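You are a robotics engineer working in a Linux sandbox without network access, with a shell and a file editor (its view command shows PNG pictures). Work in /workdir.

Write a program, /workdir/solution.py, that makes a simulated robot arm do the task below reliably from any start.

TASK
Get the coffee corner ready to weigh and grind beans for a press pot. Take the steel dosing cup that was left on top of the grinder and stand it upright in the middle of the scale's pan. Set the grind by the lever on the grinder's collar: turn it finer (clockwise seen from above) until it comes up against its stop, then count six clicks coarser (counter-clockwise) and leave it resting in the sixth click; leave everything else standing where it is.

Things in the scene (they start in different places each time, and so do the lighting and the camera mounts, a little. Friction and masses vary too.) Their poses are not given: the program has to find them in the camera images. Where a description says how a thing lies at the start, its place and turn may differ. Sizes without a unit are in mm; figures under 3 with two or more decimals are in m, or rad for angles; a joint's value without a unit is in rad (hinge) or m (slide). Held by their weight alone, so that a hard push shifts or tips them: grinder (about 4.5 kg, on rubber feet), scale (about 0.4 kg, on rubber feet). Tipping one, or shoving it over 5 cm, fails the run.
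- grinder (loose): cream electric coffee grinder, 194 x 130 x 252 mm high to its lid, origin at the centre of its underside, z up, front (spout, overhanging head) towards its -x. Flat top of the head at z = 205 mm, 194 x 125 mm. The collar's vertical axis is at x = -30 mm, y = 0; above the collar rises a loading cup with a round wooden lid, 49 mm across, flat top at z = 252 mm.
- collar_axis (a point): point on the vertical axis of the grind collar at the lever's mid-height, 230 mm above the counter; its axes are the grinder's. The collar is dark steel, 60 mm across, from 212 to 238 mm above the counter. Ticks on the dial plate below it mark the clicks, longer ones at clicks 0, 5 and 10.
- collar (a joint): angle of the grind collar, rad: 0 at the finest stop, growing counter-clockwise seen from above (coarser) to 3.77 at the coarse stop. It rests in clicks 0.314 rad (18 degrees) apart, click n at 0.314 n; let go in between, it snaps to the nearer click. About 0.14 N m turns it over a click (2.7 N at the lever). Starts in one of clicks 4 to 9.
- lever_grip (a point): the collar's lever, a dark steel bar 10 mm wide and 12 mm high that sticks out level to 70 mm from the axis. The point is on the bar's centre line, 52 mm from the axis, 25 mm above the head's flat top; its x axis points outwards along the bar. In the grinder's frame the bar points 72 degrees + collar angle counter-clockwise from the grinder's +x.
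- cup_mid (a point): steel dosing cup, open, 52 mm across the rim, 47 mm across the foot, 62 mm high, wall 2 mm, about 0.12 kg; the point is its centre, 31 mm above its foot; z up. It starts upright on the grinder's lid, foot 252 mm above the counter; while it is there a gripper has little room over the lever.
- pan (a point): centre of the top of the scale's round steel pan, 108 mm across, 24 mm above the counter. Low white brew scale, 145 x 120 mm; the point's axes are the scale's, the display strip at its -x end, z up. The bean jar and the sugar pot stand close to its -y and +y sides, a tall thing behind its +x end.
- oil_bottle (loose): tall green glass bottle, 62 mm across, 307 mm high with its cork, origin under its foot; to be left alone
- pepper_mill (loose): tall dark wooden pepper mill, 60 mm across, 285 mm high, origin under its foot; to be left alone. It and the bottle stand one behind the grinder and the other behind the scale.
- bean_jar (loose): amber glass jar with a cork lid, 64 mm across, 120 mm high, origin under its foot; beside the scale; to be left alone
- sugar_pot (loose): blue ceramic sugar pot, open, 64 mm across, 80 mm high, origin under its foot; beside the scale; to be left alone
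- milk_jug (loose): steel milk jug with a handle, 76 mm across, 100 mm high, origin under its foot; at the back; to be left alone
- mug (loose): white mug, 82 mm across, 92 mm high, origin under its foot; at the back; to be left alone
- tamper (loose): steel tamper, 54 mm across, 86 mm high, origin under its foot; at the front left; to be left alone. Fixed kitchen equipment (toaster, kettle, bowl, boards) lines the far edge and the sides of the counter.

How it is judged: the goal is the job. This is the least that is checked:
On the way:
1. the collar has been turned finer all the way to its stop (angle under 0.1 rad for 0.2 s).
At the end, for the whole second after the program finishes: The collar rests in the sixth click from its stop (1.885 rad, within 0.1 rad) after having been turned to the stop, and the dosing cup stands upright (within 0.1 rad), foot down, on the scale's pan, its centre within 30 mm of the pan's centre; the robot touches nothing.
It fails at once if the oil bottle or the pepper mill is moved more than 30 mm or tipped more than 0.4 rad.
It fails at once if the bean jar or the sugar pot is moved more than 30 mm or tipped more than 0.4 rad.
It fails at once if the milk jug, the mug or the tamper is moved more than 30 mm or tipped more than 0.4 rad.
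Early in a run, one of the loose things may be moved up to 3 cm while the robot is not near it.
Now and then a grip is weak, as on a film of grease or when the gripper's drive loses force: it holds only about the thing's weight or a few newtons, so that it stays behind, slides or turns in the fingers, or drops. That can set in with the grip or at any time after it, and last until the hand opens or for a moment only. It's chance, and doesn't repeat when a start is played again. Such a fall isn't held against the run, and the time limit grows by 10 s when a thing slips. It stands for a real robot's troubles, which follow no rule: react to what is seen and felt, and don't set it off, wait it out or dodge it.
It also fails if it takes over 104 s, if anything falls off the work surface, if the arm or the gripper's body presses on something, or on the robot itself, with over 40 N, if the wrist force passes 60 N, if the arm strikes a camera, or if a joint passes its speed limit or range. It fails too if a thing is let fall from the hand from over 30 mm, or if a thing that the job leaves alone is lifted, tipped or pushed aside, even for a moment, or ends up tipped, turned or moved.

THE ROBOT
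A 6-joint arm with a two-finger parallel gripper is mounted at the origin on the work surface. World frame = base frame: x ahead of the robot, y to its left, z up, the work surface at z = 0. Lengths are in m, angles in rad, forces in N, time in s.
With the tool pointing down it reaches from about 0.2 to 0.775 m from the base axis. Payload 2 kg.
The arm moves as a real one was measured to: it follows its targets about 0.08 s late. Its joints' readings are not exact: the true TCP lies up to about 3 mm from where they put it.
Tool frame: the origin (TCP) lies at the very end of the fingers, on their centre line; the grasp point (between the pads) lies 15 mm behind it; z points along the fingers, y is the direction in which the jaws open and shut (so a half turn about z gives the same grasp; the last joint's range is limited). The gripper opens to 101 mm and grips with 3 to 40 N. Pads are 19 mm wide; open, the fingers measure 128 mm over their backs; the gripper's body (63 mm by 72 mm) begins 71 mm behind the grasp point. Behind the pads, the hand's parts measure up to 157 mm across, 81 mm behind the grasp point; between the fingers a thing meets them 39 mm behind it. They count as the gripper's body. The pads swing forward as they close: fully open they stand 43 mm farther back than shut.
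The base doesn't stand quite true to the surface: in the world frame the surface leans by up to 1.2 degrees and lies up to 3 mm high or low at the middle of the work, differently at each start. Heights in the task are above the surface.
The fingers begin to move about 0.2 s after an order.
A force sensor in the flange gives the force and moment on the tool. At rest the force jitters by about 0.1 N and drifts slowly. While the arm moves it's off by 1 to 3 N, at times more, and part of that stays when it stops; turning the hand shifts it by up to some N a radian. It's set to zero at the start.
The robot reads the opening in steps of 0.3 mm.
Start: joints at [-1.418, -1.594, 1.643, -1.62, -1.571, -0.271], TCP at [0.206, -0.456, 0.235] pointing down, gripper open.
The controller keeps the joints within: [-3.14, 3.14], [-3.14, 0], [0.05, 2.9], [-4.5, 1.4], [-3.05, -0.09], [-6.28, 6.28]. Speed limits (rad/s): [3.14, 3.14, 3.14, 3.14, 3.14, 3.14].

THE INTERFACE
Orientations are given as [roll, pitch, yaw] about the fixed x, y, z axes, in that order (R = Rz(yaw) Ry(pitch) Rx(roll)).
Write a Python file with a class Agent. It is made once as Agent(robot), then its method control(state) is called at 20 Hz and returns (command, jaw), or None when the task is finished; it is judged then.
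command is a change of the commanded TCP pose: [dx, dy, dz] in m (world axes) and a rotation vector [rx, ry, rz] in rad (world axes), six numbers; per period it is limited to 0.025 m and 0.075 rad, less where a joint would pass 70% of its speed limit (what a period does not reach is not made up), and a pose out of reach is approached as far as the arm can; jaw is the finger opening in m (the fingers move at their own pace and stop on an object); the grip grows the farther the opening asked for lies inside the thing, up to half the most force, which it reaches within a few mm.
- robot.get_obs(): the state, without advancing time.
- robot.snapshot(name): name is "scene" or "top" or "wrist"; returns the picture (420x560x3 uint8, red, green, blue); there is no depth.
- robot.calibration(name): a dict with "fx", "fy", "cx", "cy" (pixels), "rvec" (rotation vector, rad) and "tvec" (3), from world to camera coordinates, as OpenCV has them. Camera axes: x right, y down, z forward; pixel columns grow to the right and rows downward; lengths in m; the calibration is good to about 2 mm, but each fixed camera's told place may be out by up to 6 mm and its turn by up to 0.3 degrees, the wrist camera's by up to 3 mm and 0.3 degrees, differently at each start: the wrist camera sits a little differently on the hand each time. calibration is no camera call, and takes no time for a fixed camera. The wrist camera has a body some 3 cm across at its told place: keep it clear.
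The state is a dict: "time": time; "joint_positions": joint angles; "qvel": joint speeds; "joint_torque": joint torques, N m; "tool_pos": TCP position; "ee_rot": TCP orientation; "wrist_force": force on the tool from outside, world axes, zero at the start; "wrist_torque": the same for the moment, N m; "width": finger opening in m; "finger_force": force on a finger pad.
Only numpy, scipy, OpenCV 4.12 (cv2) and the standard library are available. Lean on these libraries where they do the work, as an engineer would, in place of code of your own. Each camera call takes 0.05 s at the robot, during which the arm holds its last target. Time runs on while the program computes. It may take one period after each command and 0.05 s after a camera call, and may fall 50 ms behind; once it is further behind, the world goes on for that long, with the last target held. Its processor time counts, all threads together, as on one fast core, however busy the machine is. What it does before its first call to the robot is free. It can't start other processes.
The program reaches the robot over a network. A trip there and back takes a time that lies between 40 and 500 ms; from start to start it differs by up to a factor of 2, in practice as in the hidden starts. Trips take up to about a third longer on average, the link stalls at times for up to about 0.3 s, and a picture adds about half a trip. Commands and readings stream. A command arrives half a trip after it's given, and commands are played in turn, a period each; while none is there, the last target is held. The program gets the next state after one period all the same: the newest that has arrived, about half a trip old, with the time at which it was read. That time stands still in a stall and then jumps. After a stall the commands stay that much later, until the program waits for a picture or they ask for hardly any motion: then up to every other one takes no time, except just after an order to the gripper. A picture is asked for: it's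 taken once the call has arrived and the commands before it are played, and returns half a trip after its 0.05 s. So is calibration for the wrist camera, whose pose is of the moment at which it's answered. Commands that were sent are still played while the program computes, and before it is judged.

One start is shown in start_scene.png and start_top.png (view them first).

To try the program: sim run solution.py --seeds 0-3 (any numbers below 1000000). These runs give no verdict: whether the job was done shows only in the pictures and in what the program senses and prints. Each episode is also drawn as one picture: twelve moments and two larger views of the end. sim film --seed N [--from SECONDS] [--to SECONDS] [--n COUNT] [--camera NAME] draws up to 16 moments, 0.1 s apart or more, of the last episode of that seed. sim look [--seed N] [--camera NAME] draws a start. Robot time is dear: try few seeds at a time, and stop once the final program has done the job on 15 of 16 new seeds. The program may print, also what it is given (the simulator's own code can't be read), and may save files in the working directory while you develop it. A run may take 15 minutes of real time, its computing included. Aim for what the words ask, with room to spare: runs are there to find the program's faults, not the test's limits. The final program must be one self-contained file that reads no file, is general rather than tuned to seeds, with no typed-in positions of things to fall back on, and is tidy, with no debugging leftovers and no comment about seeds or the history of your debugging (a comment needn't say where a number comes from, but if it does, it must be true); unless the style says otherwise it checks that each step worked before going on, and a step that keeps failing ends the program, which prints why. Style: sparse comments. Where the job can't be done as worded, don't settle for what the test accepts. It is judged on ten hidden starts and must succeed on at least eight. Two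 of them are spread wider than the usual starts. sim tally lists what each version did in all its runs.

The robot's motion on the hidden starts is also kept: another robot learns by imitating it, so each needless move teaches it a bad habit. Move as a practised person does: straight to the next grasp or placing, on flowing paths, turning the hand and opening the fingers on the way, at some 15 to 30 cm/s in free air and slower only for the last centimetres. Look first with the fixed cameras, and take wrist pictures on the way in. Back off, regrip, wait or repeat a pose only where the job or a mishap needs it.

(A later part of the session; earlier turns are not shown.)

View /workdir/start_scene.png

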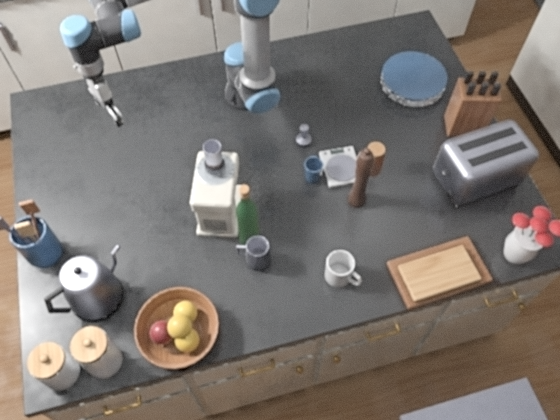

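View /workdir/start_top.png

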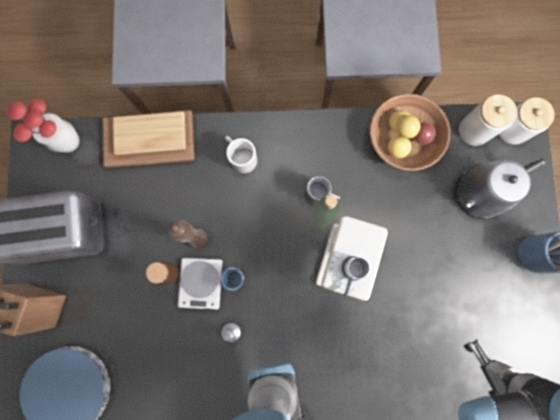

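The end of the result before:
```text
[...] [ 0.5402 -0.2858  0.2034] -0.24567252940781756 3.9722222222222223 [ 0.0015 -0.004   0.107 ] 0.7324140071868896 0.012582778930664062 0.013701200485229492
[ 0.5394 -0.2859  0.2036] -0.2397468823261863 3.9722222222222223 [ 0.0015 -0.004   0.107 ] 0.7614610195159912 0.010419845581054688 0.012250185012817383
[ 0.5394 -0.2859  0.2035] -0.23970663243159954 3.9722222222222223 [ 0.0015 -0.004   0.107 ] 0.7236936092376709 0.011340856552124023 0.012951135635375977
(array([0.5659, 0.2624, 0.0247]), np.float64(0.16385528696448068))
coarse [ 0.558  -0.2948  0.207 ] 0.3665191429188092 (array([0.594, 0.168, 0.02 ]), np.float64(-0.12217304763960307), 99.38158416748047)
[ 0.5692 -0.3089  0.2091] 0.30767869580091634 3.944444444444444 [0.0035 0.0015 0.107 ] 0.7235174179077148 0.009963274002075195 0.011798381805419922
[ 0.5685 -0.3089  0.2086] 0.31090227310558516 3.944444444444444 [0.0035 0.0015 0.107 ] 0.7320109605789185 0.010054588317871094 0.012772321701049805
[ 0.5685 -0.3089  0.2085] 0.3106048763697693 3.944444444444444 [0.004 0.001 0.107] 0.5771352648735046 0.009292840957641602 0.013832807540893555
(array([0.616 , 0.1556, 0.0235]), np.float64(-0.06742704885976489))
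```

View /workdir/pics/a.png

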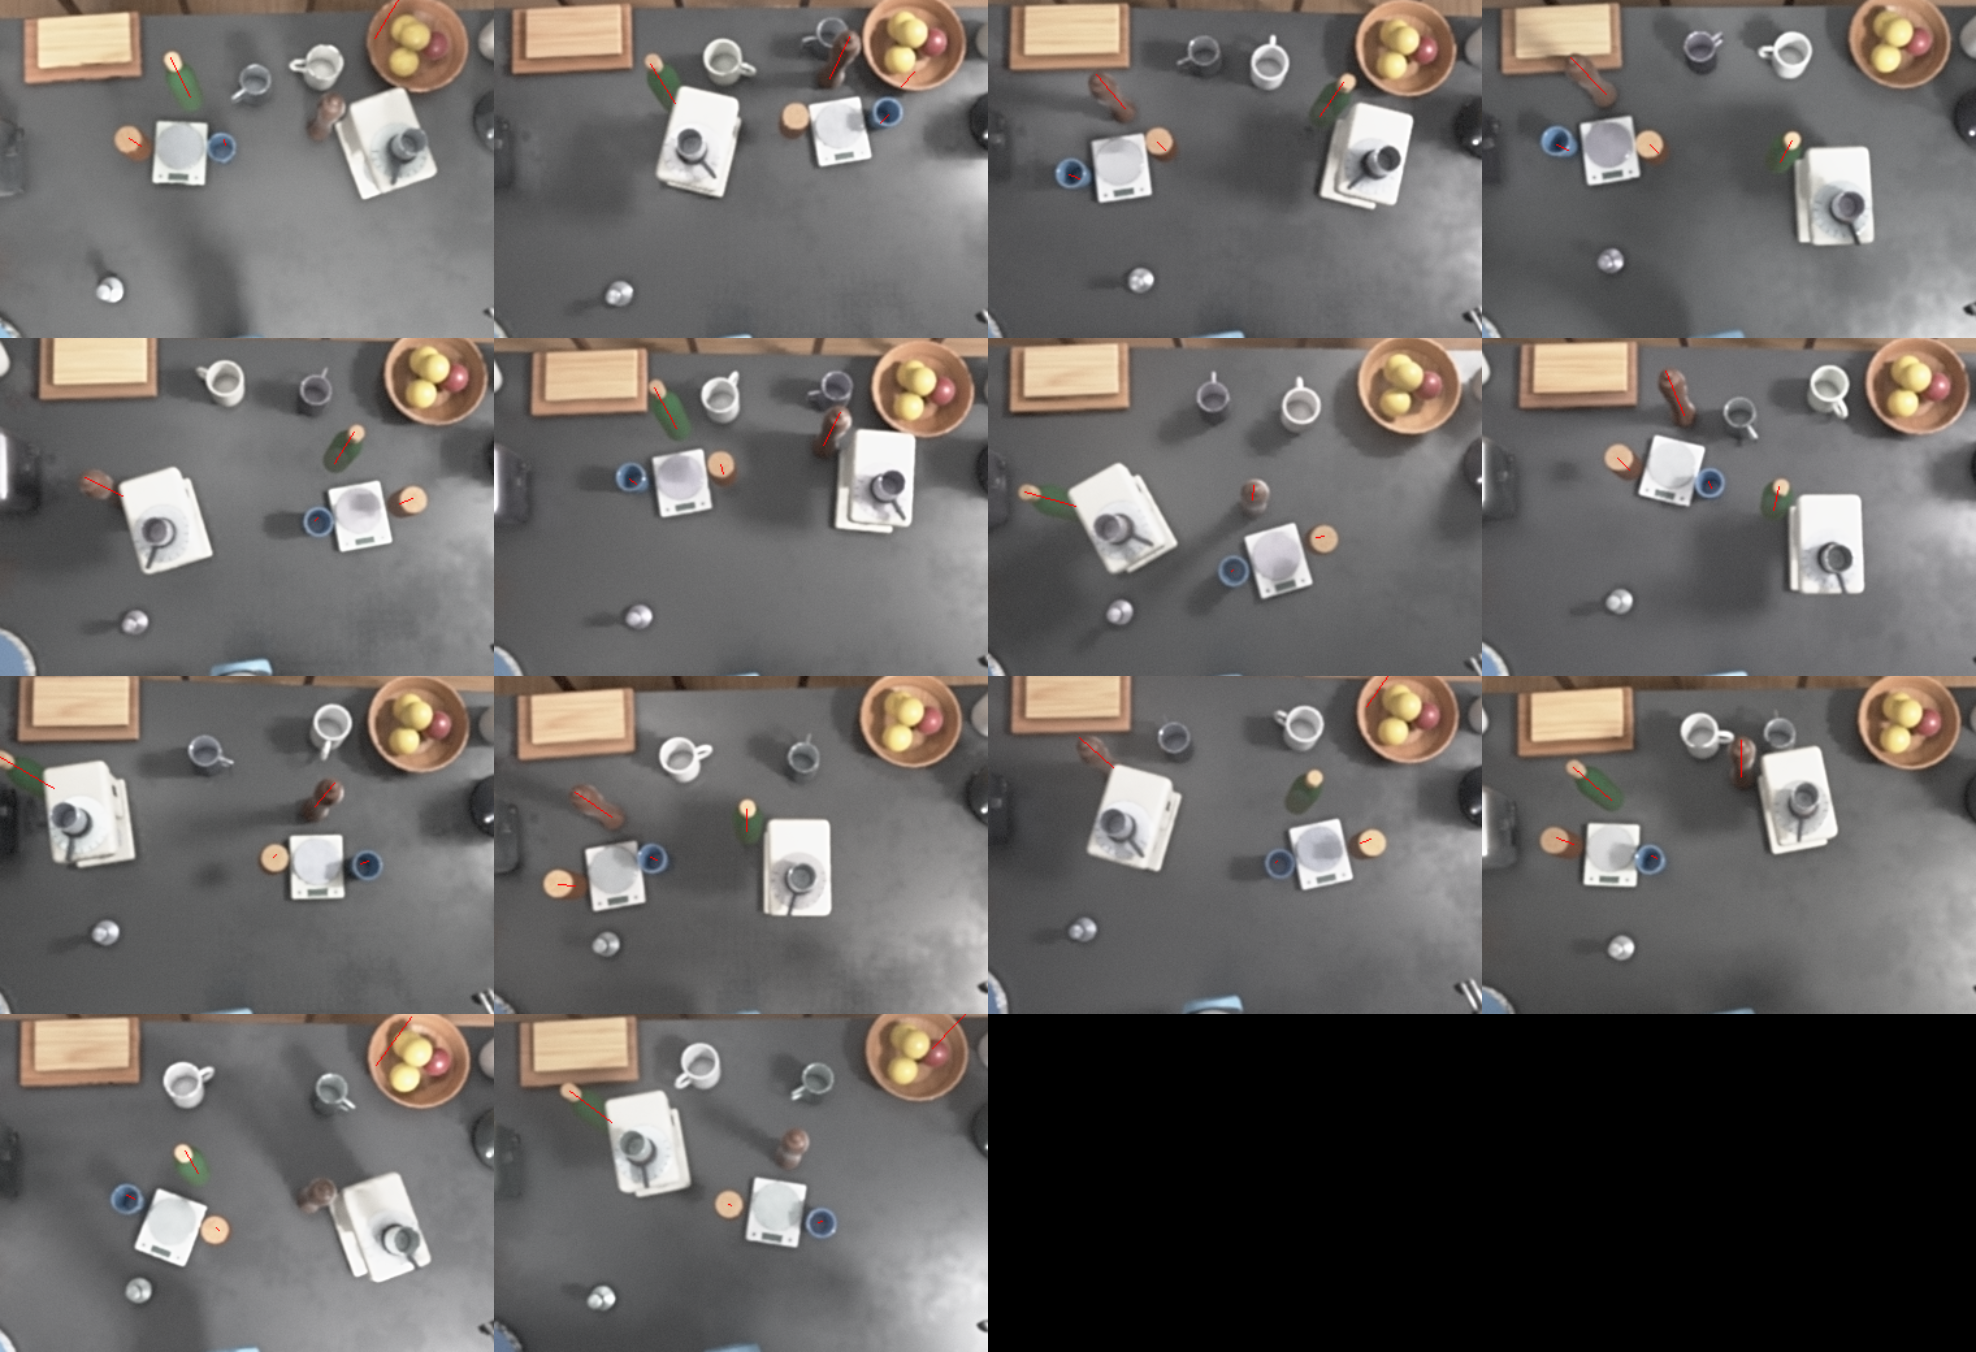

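```bash
cd /workdir; python3 - <<'E'
s=open('part_vision.py').read()
a=s.index('def colour_masks');b=s.index('def around')
s=s[:a]+'''def colour_masks(view):
    hue, sat, val = cv2.split(cv2.cvtColor(cv2.blur(view.image, (2, 2)), cv2.COLOR_RGB2HSV))
    warm = (hue < 20) | (hue > 172)
    masks = {"green": (hue > 38) & (hue < 88) & (sat > 38),
             "blue": (hue > 95) & (hue < 118) & (sat > 55),
             "brown": warm & (sat > 35) & (val < 175),
             "cork": warm & (sat > 50) & (val >= 150)}
    return {name: mask.astype(np.float32) for name, mask in masks.items()}


# Radius, height and coloured slices (colour, height, radius) of the things near the work.
BYSTANDERS = {
    "oil bottle": (0.031, 0.307, [("green", 0.06, 0.028), ("green", 0.13, 0.028),
                                  ("green", 0.19, 0.025), ("cork", 0.298, 0.012)]),
    "pepper mill": (0.030, 0.285, [("brown", 0.06, 0.022), ("brown", 0.14, 0.02),
                                   ("brown", 0.21, 0.022), ("brown", 0.26, 0.02)]),
    "bean jar": (0.032, 0.120, [("cork", 0.118, 0.03)]),
    "sugar pot": (0.032, 0.080, [("blue", 0.07, 0.032)]),
}


def find_bystander(name, views, masks, area):
    """The thing's best place in the area, and how well its colours stand out there (up to 1)."""
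    step = 0.004
    distance = np.hypot(*np.meshgrid(*[np.arange(-14, 15) * step] * 2))
    fits = []
    for colour, z, radius in BYSTANDERS[name][2]:
        disc, ring = distance <= radius, abs(distance - radius - 0.016) < 0.008
        kernel = (disc / disc.sum() - ring / ring.sum()).astype(np.float32)
        for view, mask in zip(views, masks):
            fits.append(cv2.filter2D(view.plan(mask[colour], z, *area, step), -1, kernel))
    _, fit, _, cell = cv2.minMaxLoc(np.mean(fits, axis=0))
    return area[0] + np.array(cell) * step, fit


'''+s[b:]
open('part_vision.py','w').write(s)
s=open('t1.py').read()
s=s.replace("B=find_bystanders([top,sc],{'oil bottle':AREA,'pepper mill':AREA,'bean jar':around(s[0],.18),'sugar pot':around(s[0],.18)})","M=[colour_masks(v) for v in (top,sc)];B={n:max([find_bystander(n,[top,sc],M,around(c[0],.22)) for c in ((g,s) if BYSTANDERS[n][1]>.2 else (s,))],key=lambda f:f[1]) for n in BYSTANDERS}")
open('t1.py','w').write(s)
E
python3 t1.py | head -14
cat > part_motion.py <<'E'


# A pose is (x, y, z, yaw, tilt) of the TCP: pointing down, turned, then tilted about the jaw axis.
def pose_at(position, yaw, tilt=0.0):
    return np.r_[position, yaw, tilt]


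def raised(pose, height):
    return pose + np.r_[up(height), 0, 0]


def attitude(pose):
    angles = np.stack([np.full_like(pose[..., 3], np.pi), pose[..., 4], pose[..., 3]], -1)
    return Rotation.from_euler("xyz", angles)


def pad_retreat(width):
    """How far behind the TCP the fingers end at this opening."""
    return 0.055 - np.sqrt(0.055 ** 2 - (min(width, 0.101) / 2 + 0.0032) ** 2)


def spline(points, count=80):
    degree = min(3, len(points) - 1)
    knots = np.r_[[0] * degree, np.linspace(0, 1, len(points) - degree + 1), [1] * degree]
    return BSpline(knots, np.array(points), degree)(np.linspace(0, 1, count))


def timed(path, speed, accel=0.6):
    """One pose per period along the path, from rest to rest."""
    steps = np.diff(path, axis=0) * [1, 1, 1, 0.23, 0.23]
    lengths = np.linalg.norm(steps, axis=1) + 1e-9
    bends = np.linalg.norm(np.diff(steps / lengths[:, None], axis=0), axis=1) / lengths[1:]
    along = np.r_[0, np.cumsum(lengths)]
    caps = np.r_[0, np.minimum(speed ** 2, 1.5 * accel / (bends + 1e-9)), 0]
    speeds = np.sqrt(np.min(caps + 2 * accel * abs(along[:, None] - along), axis=1))
    times = np.r_[0, np.cumsum(2 * lengths / (speeds[1:] + speeds[:-1]))]
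    ticks = np.arange(0, times[-1] + 2.5 * DT, DT)
    poses = np.stack([np.interp(ticks, times, column) for column in path.T], axis=1)
    return gaussian_filter1d(poses, 1.0, axis=0, mode="nearest", radius=2)
E
cat > ex2.py <<'E'
import pickle,time
exec(open('/workdir/part_vision.py').read()+open('/workdir/part_motion.py').read())
class Agent:
    def __init__(s,r):
        s.r=r; s.g=s.run(); s.log=[]; s.pics=[]; s.jaw=.101; s.tag=''
    def control(s,st):
        s.st=st
        try: c=next(s.g,None)
        except Exception as e:
            import traceback;traceback.print_exc();c=None
        if c is None:
            pickle.dump((s.log,s.pics),open('/workdir/d/f%d.pkl'%(time.time()*100%1e7),'wb'));return None
        d=np.r_[c[:3]-s.pose[:3],(attitude(c)*attitude(s.pose).inv()).as_rotvec()];s.pose=c
        s.log.append((st,c,s.jaw,s.tag))
        return d,s.jaw
    def go(s,*pts,speed=.27):
        yield from timed(spline([s.pose,*pts]),speed)
    def wait(s,n):
        for i in range(n): yield s.pose
    def pic(s,n):
        im=s.r.snapshot(n);o=s.r.get_obs();c=s.r.calibration(n);s.pics.append((n,im,c,o,s.r.get_obs()))
        return View(im,c)
    def run(s):
        s.pose=pose_at(s.st['tool_pos'],s.st['ee_rot'][2])
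        top=s.pic('top')
        g=find_box(top,grinder_pattern,HEAD_Z);sc=find_box(top,scale_pattern,SCALE_Z)
        dial=g[0]+AXIS_X*unit(g[1])+up(.002);h=g[1]
        hov=pose_at(dial+up(.135),h-np.pi);s.jaw=.076
        m=(s.pose+hov)/2;m[2]=.42
        yield from s.go(m,raised(hov,.03),hov)
        v=s.pic('wrist');dial,h=find_dial(v,dial,h);ang=find_collar_angle(v,dial,h);rim,q=find_rim(v,dial+up(.107),.015);print(dial,h,ang/CLICK,rim,q)
        gr=pose_at(rim-up(.048),s.pose[3]);s.tag='down'
        yield from s.go(raised(gr,.05),gr,speed=.15)
        s.tag='grip';s.jaw=.04
        yield from s.wait(18)
        s.pic('wrist')
        pan=sc[0]+PAN_X*unit(sc[1])+up(.004)
        hov=pose_at(pan+up(.12),sc[1]-np.pi+.7*np.sign(h-sc[1]));s.tag='carry'
        a=raised(gr,.05);b=a.copy();b[0]-=.12;c=hov.copy();c[2]=.33;c[0]-=.12;c[3]=hov[3]
        yield from s.go(a,b,c,raised(hov,.08),hov)
        v=s.pic('wrist');pan,ph=find_pan(v,pan,sc[1]);print('pan',pan,ph,find_rim(v,s.pose[:3]+up(.048),.01),s.pose)
        pl=pose_at(pan+up(.014),s.pose[3]);s.tag='place'
        yield from s.go(raised(pl,.06),raised(pl,.005),speed=.15)
        yield from s.wait(6);f0=s.st['wrist_force'].copy();s.tag='creep'
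        print(pl)
        for i in range(60):
            yield raised(s.pose,-.0002)
            if s.st['wrist_force'][2]-f0[2]>8:break
        yield from s.wait(8);s.jaw=.066;s.tag='rel'
        yield from s.wait(12);s.pic('wrist')
        def lev(a):
            b=h+STOP_BEARING+a;return pose_at(dial+GRIP_RADIUS*unit(b)+up(.012),b-2*np.pi)
        hov=raised(lev(ang),.055);s.tag='tolever'
        yield from s.go(raised(s.pose,.12),c,b,raised(hov,.04),hov)
        s.jaw=.03;yield from s.wait(12)
        v=s.pic('wrist');dial,h=find_dial(v,dial,h);ang=find_collar_angle(v,dial,h);print(dial,h,ang/CLICK)
        yield from s.go(raised(lev(ang),.03),lev(ang),speed=.15)
        s.tag='lgrip';s.jaw=.009;yield from s.wait(18);s.pic('wrist')
        s.tag='turn'
        yield from timed(np.array([lev(a) for a in np.linspace(ang,.1,60)]),.2)
        yield from s.wait(6);s.pic('wrist');f0=s.st['wrist_force'].copy();s.tag='stop'
        for a in np.arange(.1,-.12,-.003):
            yield lev(a)
            if np.linalg.norm(s.st['wrist_force']-f0)>9:break
        yield from s.wait(8);s.pic('wrist');s.tag='back'
        yield from timed(np.array([lev(a) for a in np.linspace(a,6*CLICK,60)]),.2)
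        yield from s.wait(6);s.pic('wrist');s.jaw=.03;s.tag='out'
        yield from s.wait(10)
        yield from s.go(raised(s.pose,.06))
        v=s.pic('wrist');d2,h2=find_dial(v,dial,h);print(d2,h2,find_collar_angle(v,d2,h2)/CLICK)
E
sim run ex2.py --seeds 0-1
```

```text
oil S  145   -2 0.64 | pep G  114   85 0.53 | bea S    8  102 0.82 | sug S   20  -98 0.76 0.17 0.07
oil G  102  104 0.65 | pep S  126    5 0.59 | bea S   25  106 0.86 | sug S   12  -98 0.89 0.17 0.07
oil G   98  103 0.59 | pep S  143  -14 0.58 | bea S   36 -101 0.91 | sug S  -11  110 0.79 0.15 0.06
oil G   96  104 0.69 | pep S  137   -1 0.52 | bea S  -17 -107 0.94 | sug S   25  106 0.71 0.14 0.06
oil S  138   23 0.59 | pep G  116  101 0.60 | bea S    8 -101 0.87 | sug S   10  105 0.72 0.13 0.06
oil S  144  -19 0.66 | pep G  116  100 0.53 | bea S    4 -100 0.93 | sug S   27  109 0.68 0.14 0.06
oil G  105  112 0.66 | pep S  151   28 0.65 | bea S   29  -98 0.86 | sug S   -1  112 0.72 0.14 0.06
oil G   92  104 0.59 | pep S  141   14 0.55 | bea S  -21  102 0.92 | sug S  -17  -99 0.83 0.14 0.06
oil G   98  113 0.58 | pep S  140    4 0.59 | bea S   20  100 0.81 | sug S    4 -104 0.78 0.14 0.06
oil G   83  111 0.67 | pep S  145   -2 0.55 | bea S   -8  102 0.97 | sug S   21  -95 0.80 0.15 0.06
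oil S  137   19 0.48 | pep G  111  118 0.57 | bea S    4 -100 0.84 | sug S    2  107 0.55 0.14 0.06
oil S  136    8 0.66 | pep G  105  104 0.58 | bea S   24  100 0.86 | sug S  -12 -104 0.78 0.13 0.06
oil S  134   -4 0.65 | pep G  107  100 0.50 | bea S   35 -102 0.84 | sug S   27  109 0.78 0.13 0.06
oil G   94  105 0.65 | pep S  151  -18 0.62 | bea S   -1  105 0.95 | sug S  -20 -103 0.79 0.14 0.06
seed 0: ran (34.55 s, 0.15 s of it while the program computed)
  peaks (forces smoothed over 0.04 s; joint_speed as a share of its limit): {'wrist_N': 31.3, 'joint_speed': 0.39}
  printed:
    [0.56554717 0.08379347 0.21276973] -0.24684234494518148 9.0 [0.56754717 0.07879347 0.31976973] 0.7846238613128662
    pan [ 0.65141565 -0.23374731  0.0262385 ] 0.1567179465843653 (array([ 0.65291055, -0.23103757,  0.192     ]), 0.6580312252044678) [ 0.65391055 -0.23053757  0.144      -3.71941961  0.        ]
    [ 0.65141565 -0.23374731  0.0402385  -3.71941961  0.        ]
    [0.56570064 0.08592074 0.21294828] -0.24601056590763534 9.0
    [0.55951359 0.08041525 0.21396122] -0.25189022274041883 5.972222222222222
seed 1: ran (32.27 s, 0.07 s of it while the program computed)
  peaks (forces smoothed over 0.04 s; joint_speed as a share of its limit): {'wrist_N': 32.2, 'joint_speed': 0.37}
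  printed:
    [ 0.56870178 -0.30892232  0.20859373] 0.30966191752930095 3.944444444444444 [ 0.57220178 -0.30742232  0.31559373] 0.7712887525558472
    pan [0.61669101 0.15752068 0.02510145] -0.06802447741795621 (array([0.60741055, 0.16303757, 0.192     ]), 0.6437826156616211) [ 0.60591055  0.16653757  0.144      -2.5637657   0.        ]
    [ 0.61669101  0.15752068  0.03910145 -2.5637657   0.        ]
    [ 0.56628673 -0.30989821  0.20887628] 0.3162296709318148 4.027777777777779
    [ 0.56504853 -0.31997268  0.20928548] 0.4339134458972735 5.0
seed 0 drawn, picture: /workdir/pics/film_19_0.png
seed 1 drawn, picture: /workdir/pics/film_19_1.png
2 run
```

```bash
cd /workdir; cat > show.py <<'E'
from lib import *
import sys
np.set_printoptions(precision=2,suppress=True,linewidth=170)
o=[]
for f in sorted(glob.glob('d/f*.pkl'))[-2:]:
  L,P=pickle.load(open(f,'rb'));o+=[P[i][1] for i in (2,3,4,5,6,7,8,9)];print(f)
  for k,(st,c,j,tag) in enumerate(L):
    if tag in('grip','creep','rel','lgrip','turn','stop','back','out') and k%2==0:
      T=Rot.from_euler('xyz',st['ee_rot']).as_matrix()
      print(tag,'%.2f'%st['time'],'e',(st['tool_pos']-c[:3])*1e3,'z %.1f yaw %.1f'%(st['tool_pos'][2]*1e3,np.degrees(st['ee_rot'][2])),'F',T.T@st['wrist_force'],'M',T.T@st['wrist_torque'],'w %.1f ff %.1f'%(st['width']*1e3,st['finger_force']))
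save('a',grid(o,4))
E
python3 show.py > o.txt; head -175 o.txt
```

```bash
cd /workdir; tail -n +176 o.txt
```

View /workdir/pics/a.png

```text
d/f1527031.pkl
grip 4.31 e [-0.14  0.11  2.54] z 270.2 yaw -159.0 F [4.29 2.89 0.48] M [-0.03  0.01  0.04] w 76.1 ff 0.0
grip 4.40 e [-0.05  0.05  0.34] z 268.0 yaw -159.0 F [ 5.16  3.35 -0.13] M [-0.01  0.04  0.02] w 76.1 ff 0.0
grip 4.50 e [-0.02  0.02 -0.03] z 267.6 yaw -159.0 F [ 4.96  3.13 -0.35] M [-0.01  0.02  0.02] w 76.1 ff 0.0
grip 4.60 e [-0.   -0.   -0.01] z 267.6 yaw -159.0 F [4.93 2.95 0.35] M [-0.    0.02  0.01] w 74.7 ff 0.0
grip 4.71 e [0.   0.01 0.  ] z 267.6 yaw -159.0 F [5.22 2.8  0.27] M [-0.01  0.02  0.02] w 61.3 ff 0.0
grip 4.81 e [ 0.06 -0.06  0.14] z 267.8 yaw -159.0 F [ 5.53  2.93 -6.72] M [-0.08  0.11  0.03] w 50.0 ff 17.6
grip 4.91 e [ 0.09 -0.06  0.32] z 267.9 yaw -159.0 F [ 4.92  3.15 -3.12] M [-0.05  0.03  0.04] w 50.0 ff 20.7
grip 4.98 e [ 0.08 -0.06  0.31] z 267.9 yaw -159.0 F [ 5.21  2.82 -3.19] M [-0.06  0.03  0.02] w 50.0 ff 20.7
grip 5.10 e [ 0.09 -0.06  0.31] z 267.9 yaw -159.0 F [ 4.82  3.29 -2.77] M [-0.05  0.05  0.02] w 50.0 ff 20.7
creep 10.51 e [-0.08 -0.    0.28] z 44.0 yaw -146.9 F [3.67 3.09 0.57] M [-0.    0.03  0.02] w 50.0 ff 20.5
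creep 10.60 e [-0.08  0.    0.69] z 44.0 yaw -146.9 F [3.83 2.96 0.63] M [-0.02  0.02  0.04] w 50.0 ff 20.5
creep 10.71 e [-0.07  0.    0.89] z 43.8 yaw -146.9 F [3.79 3.04 0.66] M [-0.    0.02  0.04] w 50.0 ff 20.5
creep 10.81 e [-0.08  0.    0.89] z 43.4 yaw -146.9 F [4.01 3.08 0.68] M [-0.02  0.02  0.03] w 50.0 ff 20.5
creep 10.89 e [-0.08  0.    0.95] z 43.1 yaw -146.9 F [3.54 3.17 0.63] M [-0.03  0.03  0.02] w 50.0 ff 20.5
creep 11.01 e [-0.08  0.    0.89] z 42.6 yaw -146.9 F [3.81 3.08 0.81] M [-0.02  0.01  0.04] w 50.0 ff 20.5
creep 11.11 e [-0.08  0.    0.88] z 42.2 yaw -146.9 F [3.47 3.26 0.69] M [-0.01  0.01  0.03] w 50.0 ff 20.5
creep 11.21 e [-0.08  0.    0.89] z 41.8 yaw -146.9 F [3.86 3.01 0.51] M [-0.03  0.01  0.03] w 50.0 ff 20.5
creep 11.31 e [-0.09  0.    0.89] z 41.4 yaw -146.9 F [3.91 3.05 0.83] M [-0.02  0.02  0.03] w 50.0 ff 20.5
creep 11.40 e [-0.08  0.    0.92] z 41.0 yaw -146.9 F [3.69 2.88 0.62] M [-0.02  0.04  0.04] w 50.0 ff 20.5
creep 11.51 e [-0.09  0.    0.89] z 40.6 yaw -146.9 F [3.74 2.6  0.82] M [-0.01  0.01  0.03] w 50.0 ff 20.5
creep 11.60 e [-0.09 -0.    0.91] z 40.2 yaw -146.9 F [3.77 3.16 0.64] M [-0.01  0.03  0.04] w 50.0 ff 20.5
creep 11.71 e [-0.08 -0.    0.89] z 39.8 yaw -146.9 F [3.95 2.8  0.94] M [-0.02  0.03  0.02] w 50.0 ff 20.5
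creep 11.80 e [-0.09  0.    0.92] z 39.4 yaw -146.9 F [4.09 2.97 1.02] M [-0.01  0.02  0.02] w 50.0 ff 20.5
creep 11.89 e [-0.08  0.    0.96] z 39.1 yaw -146.9 F [3.85 2.8  0.78] M [-0.01  0.02  0.03] w 50.0 ff 20.5
creep 12.00 e [0.02 0.01 1.1 ] z 38.8 yaw -146.9 F [ 4.95  2.68 -2.96] M [-0.2   0.29  0.02] w 50.0 ff 20.8
creep 12.10 e [0.19 0.02 1.41] z 38.7 yaw -146.9 F [ 5.56  3.49 -6.64] M [-0.34  0.52  0.  ] w 50.0 ff 21.0
creep 12.20 e [0.36 0.04 1.33] z 38.6 yaw -146.9 F [  6.22   3.95 -10.09] M [-0.5   0.72 -0.  ] w 50.0 ff 21.2
creep 12.30 e [0.54 0.06 1.24] z 38.5 yaw -146.9 F [  6.88   4.43 -14.26] M [-0.65  0.92 -0.02] w 50.0 ff 21.4
creep 12.40 e [0.63 0.06 1.23] z 38.5 yaw -146.9 F [  7.27   4.06 -14.75] M [-0.67  0.96 -0.  ] w 50.0 ff 21.4
creep 12.51 e [0.64 0.07 1.23] z 38.5 yaw -146.9 F [  7.18   4.2  -14.59] M [-0.66  0.95 -0.  ] w 50.0 ff 21.4
rel 12.60 e [0.64 0.07 1.23] z 38.5 yaw -146.9 F [  7.28   4.17 -14.77] M [-0.67  0.97 -0.03] w 50.0 ff 21.4
rel 12.70 e [0.64 0.07 1.23] z 38.5 yaw -146.9 F [  7.2    4.28 -14.76] M [-0.67  0.96 -0.02] w 50.0 ff 21.4
rel 12.79 e [0.64 0.07 1.23] z 38.5 yaw -146.9 F [  7.11   4.44 -14.66] M [-0.67  0.96 -0.01] w 50.0 ff 21.4
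rel 12.90 e [0.62 0.07 1.17] z 38.5 yaw -146.9 F [ 3.19  2.88 -1.27] M [-0.03 -0.01  0.01] w 51.4 ff 0.1
rel 12.98 e [0.03 0.   0.17] z 37.5 yaw -146.9 F [ 3.94  2.72 -0.51] M [-0.03  0.04  0.02] w 61.3 ff 0.0
rel 13.11 e [0.   0.   0.01] z 37.3 yaw -146.9 F [ 3.97  3.01 -0.66] M [-0.02  0.03  0.02] w 65.9 ff 0.0
lgrip 18.84 e [-0.11  0.12  2.33] z 223.2 yaw 162.6 F [ 7.27  1.75 -0.26] M [-0.    0.03 -0.01] w 30.1 ff 0.0
lgrip 18.94 e [-0.07  0.05  0.24] z 221.1 yaw 162.6 F [ 6.83  1.13 -0.33] M [ 0.    0.03 -0.02] w 30.1 ff 0.0
lgrip 19.03 e [-0.02  0.02 -0.03] z 220.9 yaw 162.6 F [ 6.87  0.95 -0.67] M [-0.01  0.03 -0.  ] w 30.1 ff 0.0
lgrip 19.14 e [-0.    0.   -0.01] z 220.9 yaw 162.6 F [ 6.59  1.18 -0.57] M [ 0.01  0.03 -0.02] w 27.8 ff 0.0
lgrip 19.24 e [0.05 0.17 0.01] z 220.9 yaw 162.6 F [ 8.44  7.39 -6.44] M [-1.92  0.64 -0.05] w 15.6 ff 2.8
lgrip 19.33 e [0.41 1.15 0.49] z 221.4 yaw 162.7 F [10.54 11.14 -8.42] M [-3.16  1.2  -0.15] w 9.7 ff 10.8
lgrip 19.44 e [0.4  1.16 0.51] z 221.4 yaw 162.7 F [10.29 11.17 -7.91] M [-3.05  1.18 -0.18] w 9.7 ff 10.9
lgrip 19.53 e [0.4  1.16 0.51] z 221.4 yaw 162.7 F [10.08 10.95 -8.19] M [-3.05  1.17 -0.17] w 9.7 ff 10.9
lgrip 19.63 e [0.4  1.16 0.51] z 221.4 yaw 162.7 F [10.33 10.87 -7.95] M [-3.04  1.17 -0.16] w 9.7 ff 10.9
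turn 20.07 e [0.26 0.73 0.52] z 221.4 yaw 162.7 F [10.51 10.78 -8.33] M [-3.06  1.18 -0.18] w 9.7 ff 10.9
turn 20.18 e [-0.15 -0.46  0.52] z 221.4 yaw 162.7 F [10.57 10.95 -8.23] M [-3.04  1.17 -0.17] w 9.7 ff 10.9
turn 20.28 e [-1.01 -2.66  0.52] z 221.4 yaw 162.4 F [10.83 10.18 -8.24] M [-2.84  1.2  -0.2 ] w 9.7 ff 11.5
turn 20.38 e [-2.39 -5.46  0.54] z 221.4 yaw 161.4 F [10.63  8.79 -8.96] M [-2.34  1.39 -0.23] w 9.7 ff 12.7
turn 20.48 e [-3.99 -7.72  0.58] z 221.5 yaw 159.1 F [12.72  4.86 -8.57] M [-1.29  1.84 -0.3 ] w 9.7 ff 15.0
turn 20.57 e [-5.61 -9.15  0.66] z 221.5 yaw 155.8 F [14.97 -1.35 -9.91] M [ 0.43  2.47 -0.46] w 9.7 ff 19.3
turn 20.68 e [-7.04 -9.66  0.77] z 221.6 yaw 151.2 F [ 17.42  -8.53 -11.57] M [ 2.83  3.15 -0.6 ] w 9.9 ff 25.0
turn 20.77 e [-8.48 -9.97  0.82] z 221.7 yaw 146.8 F [15.97 13.48 -0.67] M [-3.74  2.55 -0.41] w 9.9 ff 19.4
turn 20.88 e [-8.09 -7.25  0.44] z 221.3 yaw 141.6 F [18.97 -1.79 -9.55] M [ 0.08  3.64 -0.22] w 9.9 ff 12.8
turn 20.98 e [-9.17 -6.86  0.58] z 221.5 yaw 136.3 F [ 21.77  -9.57 -13.29] M [ 2.98  4.65 -0.39] w 9.9 ff 18.8
turn 21.06 e [-11.07  -7.3    0.71] z 221.6 yaw 132.7 F [ 23.79 -16.46 -16.24] M [ 4.95  5.2  -0.55] w 9.9 ff 23.9
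turn 21.18 e [-10.08  -5.1    0.41] z 221.3 yaw 126.6 F [19.81 -0.09 -5.22] M [-0.32  3.79 -0.17] w 9.9 ff 11.6
turn 21.28 e [-10.34  -3.92   0.38] z 221.3 yaw 121.8 F [ 21.83  -8.4  -11.31] M [ 2.45  4.52 -0.22] w 9.7 ff 13.3
turn 21.38 e [-11.38  -3.48   0.57] z 221.4 yaw 116.9 F [ 23.3  -18.42 -16.56] M [ 5.33  5.17 -0.39] w 9.7 ff 19.1
turn 21.48 e [-12.18  -2.97   0.72] z 221.6 yaw 112.4 F [ 23.42 -24.28 -18.05] M [ 7.27  5.1  -0.51] w 9.9 ff 24.1
turn 21.58 e [-8.65 -0.91  0.18] z 221.1 yaw 107.6 F [17.07 -2.33 -4.91] M [-0.07  3.1  -0.14] w 9.7 ff 10.3
turn 21.67 e [-6.93 -0.16  0.24] z 221.1 yaw 103.7 F [ 19.3  -10.28 -10.24] M [ 2.48  3.76 -0.23] w 9.7 ff 12.8
turn 21.77 e [-4.53  0.38  0.39] z 221.3 yaw 99.9 F [ 19.5  -16.08 -13.23] M [ 4.46  3.98 -0.34] w 9.7 ff 16.6
turn 21.88 e [-2.53  0.71  0.48] z 221.4 yaw 97.3 F [ 19.18 -19.15 -14.04] M [ 5.28  3.97 -0.41] w 9.7 ff 18.4
turn 21.98 e [-1.56  0.84  0.49] z 221.4 yaw 96.2 F [ 18.88 -19.37 -12.43] M [ 5.12  3.83 -0.38] w 9.7 ff 18.2
turn 22.08 e [-1.15  0.93  0.45] z 221.3 yaw 95.9 F [ 19.   -16.88 -11.71] M [ 4.53  3.72 -0.36] w 9.7 ff 17.1
stop 22.18 e [-0.46  1.09  0.33] z 221.2 yaw 95.9 F [16.91 -1.9  -0.44] M [-0.4   2.79 -0.17] w 9.7 ff 9.9
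stop 22.63 e [0.52 1.17 0.01] z 220.9 yaw 95.9 F [14.13  4.23  0.01] M [-2.3   2.17  0.04] w 9.7 ff 9.4
stop 22.73 e [ 0.21  1.14 -0.  ] z 220.9 yaw 95.9 F [14.23  4.53  0.09] M [-2.32  2.15  0.04] w 9.7 ff 9.4
stop 22.82 e [0.04 1.12 0.01] z 220.9 yaw 95.7 F [14.27  3.98 -0.38] M [-2.12  2.21  0.03] w 9.7 ff 9.3
stop 22.93 e [-0.03  1.12  0.01] z 220.9 yaw 95.4 F [14.79  3.55 -0.72] M [-1.97  2.26 -0.01] w 9.7 ff 9.2
stop 23.03 e [-0.03  1.13  0.02] z 220.9 yaw 95.0 F [15.12  2.56 -0.66] M [-1.85  2.3  -0.01] w 9.7 ff 9.2
stop 23.13 e [-0.05  1.13  0.03] z 220.9 yaw 94.7 F [14.97  2.22 -0.73] M [-1.76  2.32 -0.02] w 9.7 ff 9.2
stop 23.23 e [-0.06  1.13 -0.02] z 220.9 yaw 94.3 F [14.48  3.33  0.24] M [-1.9   2.22 -0.  ] w 9.7 ff 9.4
stop 23.32 e [-0.07  1.13 -0.05] z 220.8 yaw 94.0 F [14.46  2.58  0.37] M [-1.89  2.24  0.01] w 9.7 ff 9.6
stop 23.43 e [-0.07  1.13 -0.05] z 220.8 yaw 93.6 F [14.83  2.61  0.08] M [-1.75  2.26  0.01] w 9.7 ff 9.6
stop 23.52 e [-0.12  1.14 -0.05] z 220.8 yaw 93.3 F [14.87  2.17 -0.08] M [-1.65  2.31 -0.02] w 9.7 ff 9.5
stop 23.62 e [-0.16  1.15 -0.03] z 220.8 yaw 93.0 F [14.66  1.7  -0.48] M [-1.51  2.33 -0.01] w 9.7 ff 9.5
stop 23.73 e [-0.17  1.15 -0.03] z 220.8 yaw 92.6 F [14.96  1.16 -0.19] M [-1.36  2.38 -0.01] w 9.7 ff 9.4
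stop 23.82 e [-0.24  1.15 -0.03] z 220.9 yaw 92.3 F [14.49  1.64 -0.65] M [-1.25  2.41 -0.01] w 9.7 ff 9.4
stop 23.93 e [-0.25  1.16 -0.02] z 220.9 yaw 91.9 F [14.99  0.61 -0.53] M [-1.1   2.42 -0.03] w 9.7 ff 9.4
stop 24.03 e [-0.28  1.16 -0.02] z 220.9 yaw 91.6 F [15.24  0.32 -0.85] M [-0.98  2.47 -0.05] w 9.7 ff 9.3
stop 24.12 e [-0.34  1.17 -0.01] z 220.9 yaw 91.3 F [14.9  -0.55 -1.31] M [-0.82  2.5  -0.04] w 9.7 ff 9.3
stop 24.23 e [-0.37  1.18  0.01] z 220.9 yaw 90.9 F [15.63 -1.23 -1.83] M [-0.68  2.55 -0.06] w 9.7 ff 9.3
stop 24.32 e [-0.41  1.18  0.03] z 220.9 yaw 90.6 F [15.61 -1.55 -2.29] M [-0.52  2.59 -0.09] w 9.7 ff 9.3
stop 24.41 e [-0.5   1.18  0.04] z 220.9 yaw 90.3 F [15.85 -2.19 -1.88] M [-0.37  2.61 -0.1 ] w 9.7 ff 9.3
stop 24.52 e [-0.5   1.19  0.05] z 220.9 yaw 89.9 F [15.87 -2.37 -2.1 ] M [-0.15  2.66 -0.1 ] w 9.7 ff 9.3
stop 24.62 e [-0.57  1.19  0.06] z 220.9 yaw 89.6 F [15.86 -3.19 -2.61] M [ 0.02  2.69 -0.12] w 9.7 ff 9.4
stop 24.73 e [-0.62  1.2   0.06] z 220.9 yaw 89.2 F [16.12 -4.52 -3.46] M [ 0.5   2.7  -0.16] w 9.7 ff 9.5
stop 24.83 e [-0.79  1.19  0.06] z 220.9 yaw 88.9 F [16.06 -6.84 -4.08] M [ 1.11  2.79 -0.23] w 9.7 ff 10.0
stop 24.93 e [-0.97  1.18  0.06] z 220.9 yaw 88.5 F [16.03 -8.39 -4.57] M [ 1.62  2.82 -0.26] w 9.7 ff 10.6
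stop 25.03 e [-1.12  1.15  0.06] z 220.9 yaw 88.2 F [15.83 -9.95 -5.36] M [ 2.24  2.8  -0.29] w 9.7 ff 11.6
stop 25.12 e [-1.14  1.12  0.07] z 221.0 yaw 87.8 F [ 15.97 -11.58  -6.09] M [ 2.71  2.79 -0.31] w 9.7 ff 12.5
stop 25.23 e [-0.96  1.05  0.09] z 221.0 yaw 87.5 F [ 15.89 -13.63  -7.04] M [ 3.29  2.77 -0.32] w 9.7 ff 13.7
stop 25.32 e [-0.84  1.01  0.1 ] z 221.0 yaw 87.2 F [ 15.9  -14.45  -7.52] M [ 3.66  2.75 -0.34] w 9.7 ff 14.5
stop 25.43 e [-0.82  1.    0.1 ] z 221.0 yaw 87.1 F [ 15.96 -14.97  -7.4 ] M [ 3.71  2.72 -0.36] w 9.7 ff 14.7
back 25.52 e [-0.63  1.    0.1 ] z 221.0 yaw 87.1 F [ 15.84 -14.74  -7.28] M [ 3.69  2.73 -0.35] w 9.7 ff 14.7
back 25.98 e [0.27 0.96 0.1 ] z 221.0 yaw 87.1 F [ 15.89 -14.81  -7.18] M [ 3.69  2.73 -0.35] w 9.7 ff 14.7
back 26.08 e [2.   0.92 0.11] z 221.0 yaw 87.2 F [ 15.62 -13.99  -7.07] M [ 3.48  2.72 -0.34] w 9.7 ff 14.4
back 26.18 e [4.88 1.09 0.09] z 221.0 yaw 87.8 F [ 15.78 -10.78  -4.82] M [ 2.41  2.65 -0.27] w 9.7 ff 12.4
back 26.28 e [8.24 1.66 0.07] z 220.9 yaw 89.5 F [14.48 -1.92 -1.38] M [-0.23  2.45 -0.06] w 9.7 ff 9.2
back 26.38 e [10.44  2.41 -0.07] z 220.8 yaw 92.4 F [13.33  4.3   2.25] M [-2.34  1.9   0.05] w 9.7 ff 9.7
back 26.48 e [11.63  3.29 -0.13] z 220.7 yaw 96.6 F [10.86 13.06  6.71] M [-4.85  0.89  0.13] w 9.7 ff 13.1
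back 26.56 e [12.59  4.09 -0.16] z 220.7 yaw 100.1 F [ 7.78 10.28  6.16] M [-4.21 -0.01  0.33] w 9.7 ff 18.2
back 26.68 e [10.78  4.46 -0.16] z 220.7 yaw 106.1 F [ 15.03 -14.64 -11.  ] M [3.71 2.11 0.39] w 9.9 ff 21.0
back 26.77 e [9.43 5.24 0.12] z 221.0 yaw 110.5 F [13.89 -6.02 -5.63] M [1.46 1.98 0.18] w 9.9 ff 13.4
back 26.80 e [12.09  7.43  0.14] z 221.0 yaw 111.6 F [13.32 -4.98 -4.34] M [0.96 1.88 0.23] w 9.9 ff 13.4
back 26.98 e [10.16  7.87  0.04] z 220.9 yaw 119.5 F [11.84  8.27  0.  ] M [-2.9   1.15  0.42] w 9.9 ff 20.8
back 27.08 e [12.04 10.31  0.04] z 220.9 yaw 121.3 F [10.78 10.48  0.55] M [-3.52  0.98  0.48] w 9.9 ff 22.1
back 27.18 e [12.29 11.86 -0.01] z 220.9 yaw 125.2 F [ 8.09 11.84  1.47] M [-3.72 -0.04  0.67] w 9.9 ff 28.3
back 27.28 e [ 9.36 11.48  0.31] z 221.2 yaw 130.4 F [17.13 -5.84 -7.87] M [1.67 2.94 0.28] w 9.9 ff 15.4
back 27.38 e [ 8.79 12.84  0.26] z 221.1 yaw 134.8 F [16.78  2.25 -5.85] M [-0.58  2.77  0.36] w 9.9 ff 17.9
back 27.48 e [ 8.08 14.07  0.16] z 221.0 yaw 140.1 F [15.52 10.37 -4.58] M [-3.14  2.51  0.58] w 9.9 ff 24.9
back 27.58 e [ 7.31 14.95  0.12] z 221.0 yaw 145.0 F [11.8  11.52 -2.91] M [-3.26  1.15  0.79] w 9.9 ff 32.2
back 27.68 e [ 5.03 13.94  0.45] z 221.3 yaw 149.8 F [17.7  -6.23 -9.37] M [2.19 3.48 0.38] w 9.9 ff 18.0
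back 27.78 e [ 3.57 14.35  0.39] z 221.3 yaw 154.6 F [19.01  1.85 -8.89] M [-0.18  3.64  0.42] w 9.9 ff 18.9
back 27.88 e [ 2.61 15.47  0.3 ] z 221.2 yaw 159.5 F [18.62  9.17 -8.93] M [-2.42  3.8   0.62] w 9.9 ff 25.8
back 27.98 e [ 1.67 16.37  0.32] z 221.2 yaw 164.4 F [ 16.56  14.91 -10.84] M [-4.15  3.29  0.84] w 10.2 ff 34.0
back 28.08 e [-0.01 15.    0.45] z 221.3 yaw 169.2 F [ 19.46  -7.85 -10.8 ] M [2.95 4.25 0.5 ] w 10.2 ff 21.7
back 28.18 e [-1.76 14.43  0.51] z 221.4 yaw 173.6 F [19.96  0.94 -9.27] M [0.56 4.4  0.43] w 10.2 ff 18.6
back 28.28 e [-2.84 13.82  0.45] z 221.3 yaw 178.9 F [ 20.96   8.32 -11.99] M [-2.03  4.97  0.64] w 10.2 ff 25.9
back 28.35 e [-3.34 13.33  0.44] z 221.3 yaw -177.8 F [ 20.61  13.85 -13.25] M [-3.66  5.08  0.72] w 10.2 ff 30.8
back 28.48 e [-2.81  7.95  0.49] z 221.4 yaw -171.4 F [ 19.9   -3.71 -10.78] M [2.09 4.76 0.55] w 10.5 ff 22.5
back 28.57 e [-2.58  3.5   0.59] z 221.5 yaw -167.6 F [19.07  0.03 -8.99] M [0.77 4.57 0.4 ] w 10.2 ff 17.7
back 28.67 e [-2.17  1.25  0.56] z 221.4 yaw -164.8 F [20.46  4.35 -9.82] M [-0.57  5.02  0.45] w 10.2 ff 20.4
back 28.78 e [-1.81 -0.25  0.56] z 221.4 yaw -162.8 F [ 20.08   6.36 -11.03] M [-1.16  5.22  0.51] w 10.2 ff 22.1
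back 28.88 e [-1.67 -0.82  0.57] z 221.4 yaw -162.1 F [ 20.81   6.79 -10.49] M [-1.18  5.27  0.51] w 10.2 ff 22.3
out 29.32 e [-1.64 -0.99  0.57] z 221.5 yaw -162.0 F [20.35  6.52 -9.71] M [-1.01  5.27  0.5 ] w 10.2 ff 21.6
out 29.42 e [-1.64 -0.99  0.58] z 221.5 yaw -162.0 F [20.58  6.77 -9.74] M [-1.01  5.28  0.52] w 10.2 ff 21.6
out 29.50 e [-1.64 -0.99  0.58] z 221.5 yaw -162.0 F [20.55  6.63 -9.73] M [-0.99  5.27  0.52] w 10.2 ff 21.6
out 29.62 e [-0.7  -0.29  0.33] z 221.2 yaw -161.9 F [4.43 3.1  0.27] M [-0.02 -0.07  0.02] w 15.3 ff 0.0
out 29.72 e [-0.04 -0.04  0.05] z 220.9 yaw -161.9 F [ 5.07  3.11 -0.3 ] M [-0.01  0.02  0.01] w 28.1 ff 0.0
out 29.82 e [-0.01 -0.01 -1.4 ] z 220.9 yaw -161.9 F [5.32 3.07 0.13] M [-0.03  0.02  0.02] w 30.1 ff 0.0
out 29.92 e [-0.   -0.   -7.45] z 220.9 yaw -161.9 F [ 5.2   2.85 -0.31] M [-0.    0.04  0.04] w 30.1 ff 0.0
out 30.02 e [ -0.04   0.05 -18.89] z 221.4 yaw -161.9 F [5.26 2.93 0.43] M [-0.01  0.03  0.01] w 30.1 ff 0.0
out 30.12 e [ -0.1    0.1  -31.52] z 224.9 yaw -161.9 F [5.39 3.29 0.67] M [-0.02  0.03  0.01] w 30.1 ff 0.0
out 30.22 e [ -0.1    0.11 -36.33] z 233.9 yaw -161.9 F [4.61 3.56 1.28] M [-0.    0.02  0.02] w 30.1 ff 0.0
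out 30.30 e [ -0.05   0.06 -32.56] z 245.5 yaw -161.9 F [4.41 3.42 0.25] M [-0.01  0.02  0.02] w 30.1 ff 0.0
out 30.40 e [  0.07  -0.07 -19.42] z 261.2 yaw -161.9 F [4.04 3.38 0.46] M [-0.01  0.01  0.03] w 30.1 ff 0.0
out 30.52 e [ 0.12 -0.12 -6.34] z 274.5 yaw -161.9 F [ 5.18  2.6  -0.17] M [-0.02  0.02  0.04] w 30.1 ff 0.0
d/f1527166.pkl
grip 5.17 e [-0.14  0.03  4.88] z 276.7 yaw 166.0 F [ -4.76 -10.45   0.52] M [ 0.33 -0.16 -0.07] w 76.1 ff 0.0
grip 5.28 e [-0.08  0.01  0.7 ] z 272.5 yaw 166.0 F [-5.47 -9.41  0.3 ] M [ 0.3  -0.18 -0.08] w 76.1 ff 0.0
grip 5.38 e [-0.04  0.   -0.01] z 271.8 yaw 166.0 F [-5.26 -8.88 -0.11] M [ 0.31 -0.18 -0.09] w 76.1 ff 0.0
grip 5.47 e [-0.    0.   -0.01] z 271.8 yaw 166.0 F [-5.06 -9.02 -0.09] M [ 0.32 -0.18 -0.08] w 76.1 ff 0.0
grip 5.58 e [0. 0. 0.] z 271.8 yaw 166.0 F [-5.23 -9.14  0.3 ] M [ 0.3  -0.19 -0.08] w 65.6 ff 0.0
grip 5.68 e [-0.    0.   -0.01] z 271.8 yaw 166.0 F [-5.3  -9.11  0.07] M [ 0.31 -0.2  -0.07] w 53.1 ff 0.0
grip 5.78 e [ 0.1  -0.01  0.25] z 272.0 yaw 166.0 F [-5.31 -9.1  -2.83] M [ 0.32 -0.13 -0.07] w 49.7 ff 20.5
grip 5.88 e [ 0.1  -0.01  0.25] z 272.0 yaw 166.0 F [-5.33 -9.06 -2.75] M [ 0.31 -0.15 -0.08] w 49.7 ff 20.5
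grip 5.98 e [ 0.1  -0.01  0.25] z 272.0 yaw 166.0 F [-5.09 -9.1  -2.71] M [ 0.31 -0.15 -0.07] w 49.7 ff 20.5
creep 10.78 e [-0.09  0.06  0.02] z 45.1 yaw 146.9 F [-7.13 -8.83  0.58] M [ 0.31 -0.25 -0.09] w 49.7 ff 20.4
creep 10.89 e [-0.07  0.05  0.47] z 45.1 yaw 146.9 F [-7.14 -8.97  0.23] M [ 0.3  -0.25 -0.1 ] w 49.7 ff 20.4
creep 10.99 e [-0.06  0.04  0.84] z 45.1 yaw 146.9 F [-6.91 -8.78  0.69] M [ 0.3  -0.26 -0.09] w 49.7 ff 20.4
creep 11.08 e [-0.06  0.04  0.95] z 44.8 yaw 146.9 F [-7.23 -9.15  1.03] M [ 0.29 -0.24 -0.1 ] w 49.7 ff 20.4
creep 11.20 e [-0.07  0.05  0.87] z 44.3 yaw 146.9 F [-6.86 -9.    1.02] M [ 0.31 -0.25 -0.09] w 49.7 ff 20.4
creep 11.29 e [-0.07  0.05  0.9 ] z 43.9 yaw 146.9 F [-6.69 -9.45  1.19] M [ 0.32 -0.24 -0.07] w 49.7 ff 20.4
creep 11.38 e [-0.07  0.05  0.94] z 43.6 yaw 146.9 F [-6.56 -9.38  1.02] M [ 0.31 -0.23 -0.09] w 49.7 ff 20.4
creep 11.50 e [-0.07  0.05  0.87] z 43.1 yaw 146.9 F [-6.63 -9.05  1.44] M [ 0.31 -0.24 -0.08] w 49.7 ff 20.4
creep 11.60 e [-0.07  0.05  0.86] z 42.7 yaw 146.9 F [-6.65 -9.01  0.96] M [ 0.31 -0.22 -0.1 ] w 49.7 ff 20.4
creep 11.70 e [-0.07  0.05  0.86] z 42.3 yaw 146.9 F [-6.91 -9.03  1.08] M [ 0.29 -0.23 -0.07] w 49.7 ff 20.4
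creep 11.79 e [-0.07  0.05  0.9 ] z 41.9 yaw 146.9 F [-7.22 -8.75  1.32] M [ 0.28 -0.25 -0.08] w 49.7 ff 20.4
creep 11.88 e [-0.07  0.05  0.93] z 41.6 yaw 146.9 F [-7.14 -8.99  1.14] M [ 0.28 -0.26 -0.09] w 49.7 ff 20.4
creep 11.99 e [ 0.05 -0.02  1.14] z 41.4 yaw 146.9 F [-6.47 -8.46 -3.2 ] M [ 0.35  0.04 -0.06] w 49.7 ff 20.4
creep 12.08 e [ 0.17 -0.1   1.47] z 41.3 yaw 146.9 F [-5.87 -8.76 -5.96] M [ 0.4   0.22 -0.08] w 49.7 ff 20.5
creep 12.19 e [ 0.32 -0.19  1.39] z 41.2 yaw 146.9 F [-5.21 -8.74 -8.99] M [ 0.43  0.42 -0.08] w 49.7 ff 20.6
creep 12.30 e [ 0.47 -0.27  1.31] z 41.2 yaw 146.9 F [ -4.02  -8.75 -12.32] M [ 0.47  0.65 -0.07] w 49.7 ff 20.7
creep 12.40 e [ 0.54 -0.31  1.3 ] z 41.2 yaw 146.9 F [ -3.95  -8.78 -13.02] M [ 0.47  0.65 -0.07] w 49.7 ff 20.7
creep 12.50 e [ 0.54 -0.32  1.3 ] z 41.2 yaw 146.9 F [ -4.27  -8.74 -12.96] M [ 0.47  0.68 -0.07] w 49.7 ff 20.7
rel 12.59 e [ 0.54 -0.32  1.31] z 41.2 yaw 146.9 F [ -3.87  -8.78 -12.67] M [ 0.49  0.67 -0.08] w 49.7 ff 20.7
rel 12.70 e [ 0.54 -0.32  1.31] z 41.2 yaw 146.9 F [ -4.15  -8.58 -12.72] M [ 0.49  0.65 -0.08] w 49.7 ff 20.7
rel 12.79 e [ 0.54 -0.32  1.31] z 41.2 yaw 146.9 F [ -4.11  -8.57 -12.78] M [ 0.48  0.68 -0.06] w 49.7 ff 20.7
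rel 12.89 e [ 0.51 -0.3   1.24] z 41.1 yaw 146.9 F [-6.97 -8.71 -1.05] M [ 0.23 -0.27 -0.1 ] w 50.8 ff 0.0
rel 12.99 e [0.01 0.   0.11] z 40.0 yaw 146.9 F [-7.31 -9.12 -0.69] M [ 0.32 -0.24 -0.08] w 63.0 ff 0.0
rel 13.10 e [0.   0.01 0.01] z 39.9 yaw 146.9 F [-7.32 -8.81 -0.05] M [ 0.29 -0.26 -0.09] w 65.9 ff 0.0
```

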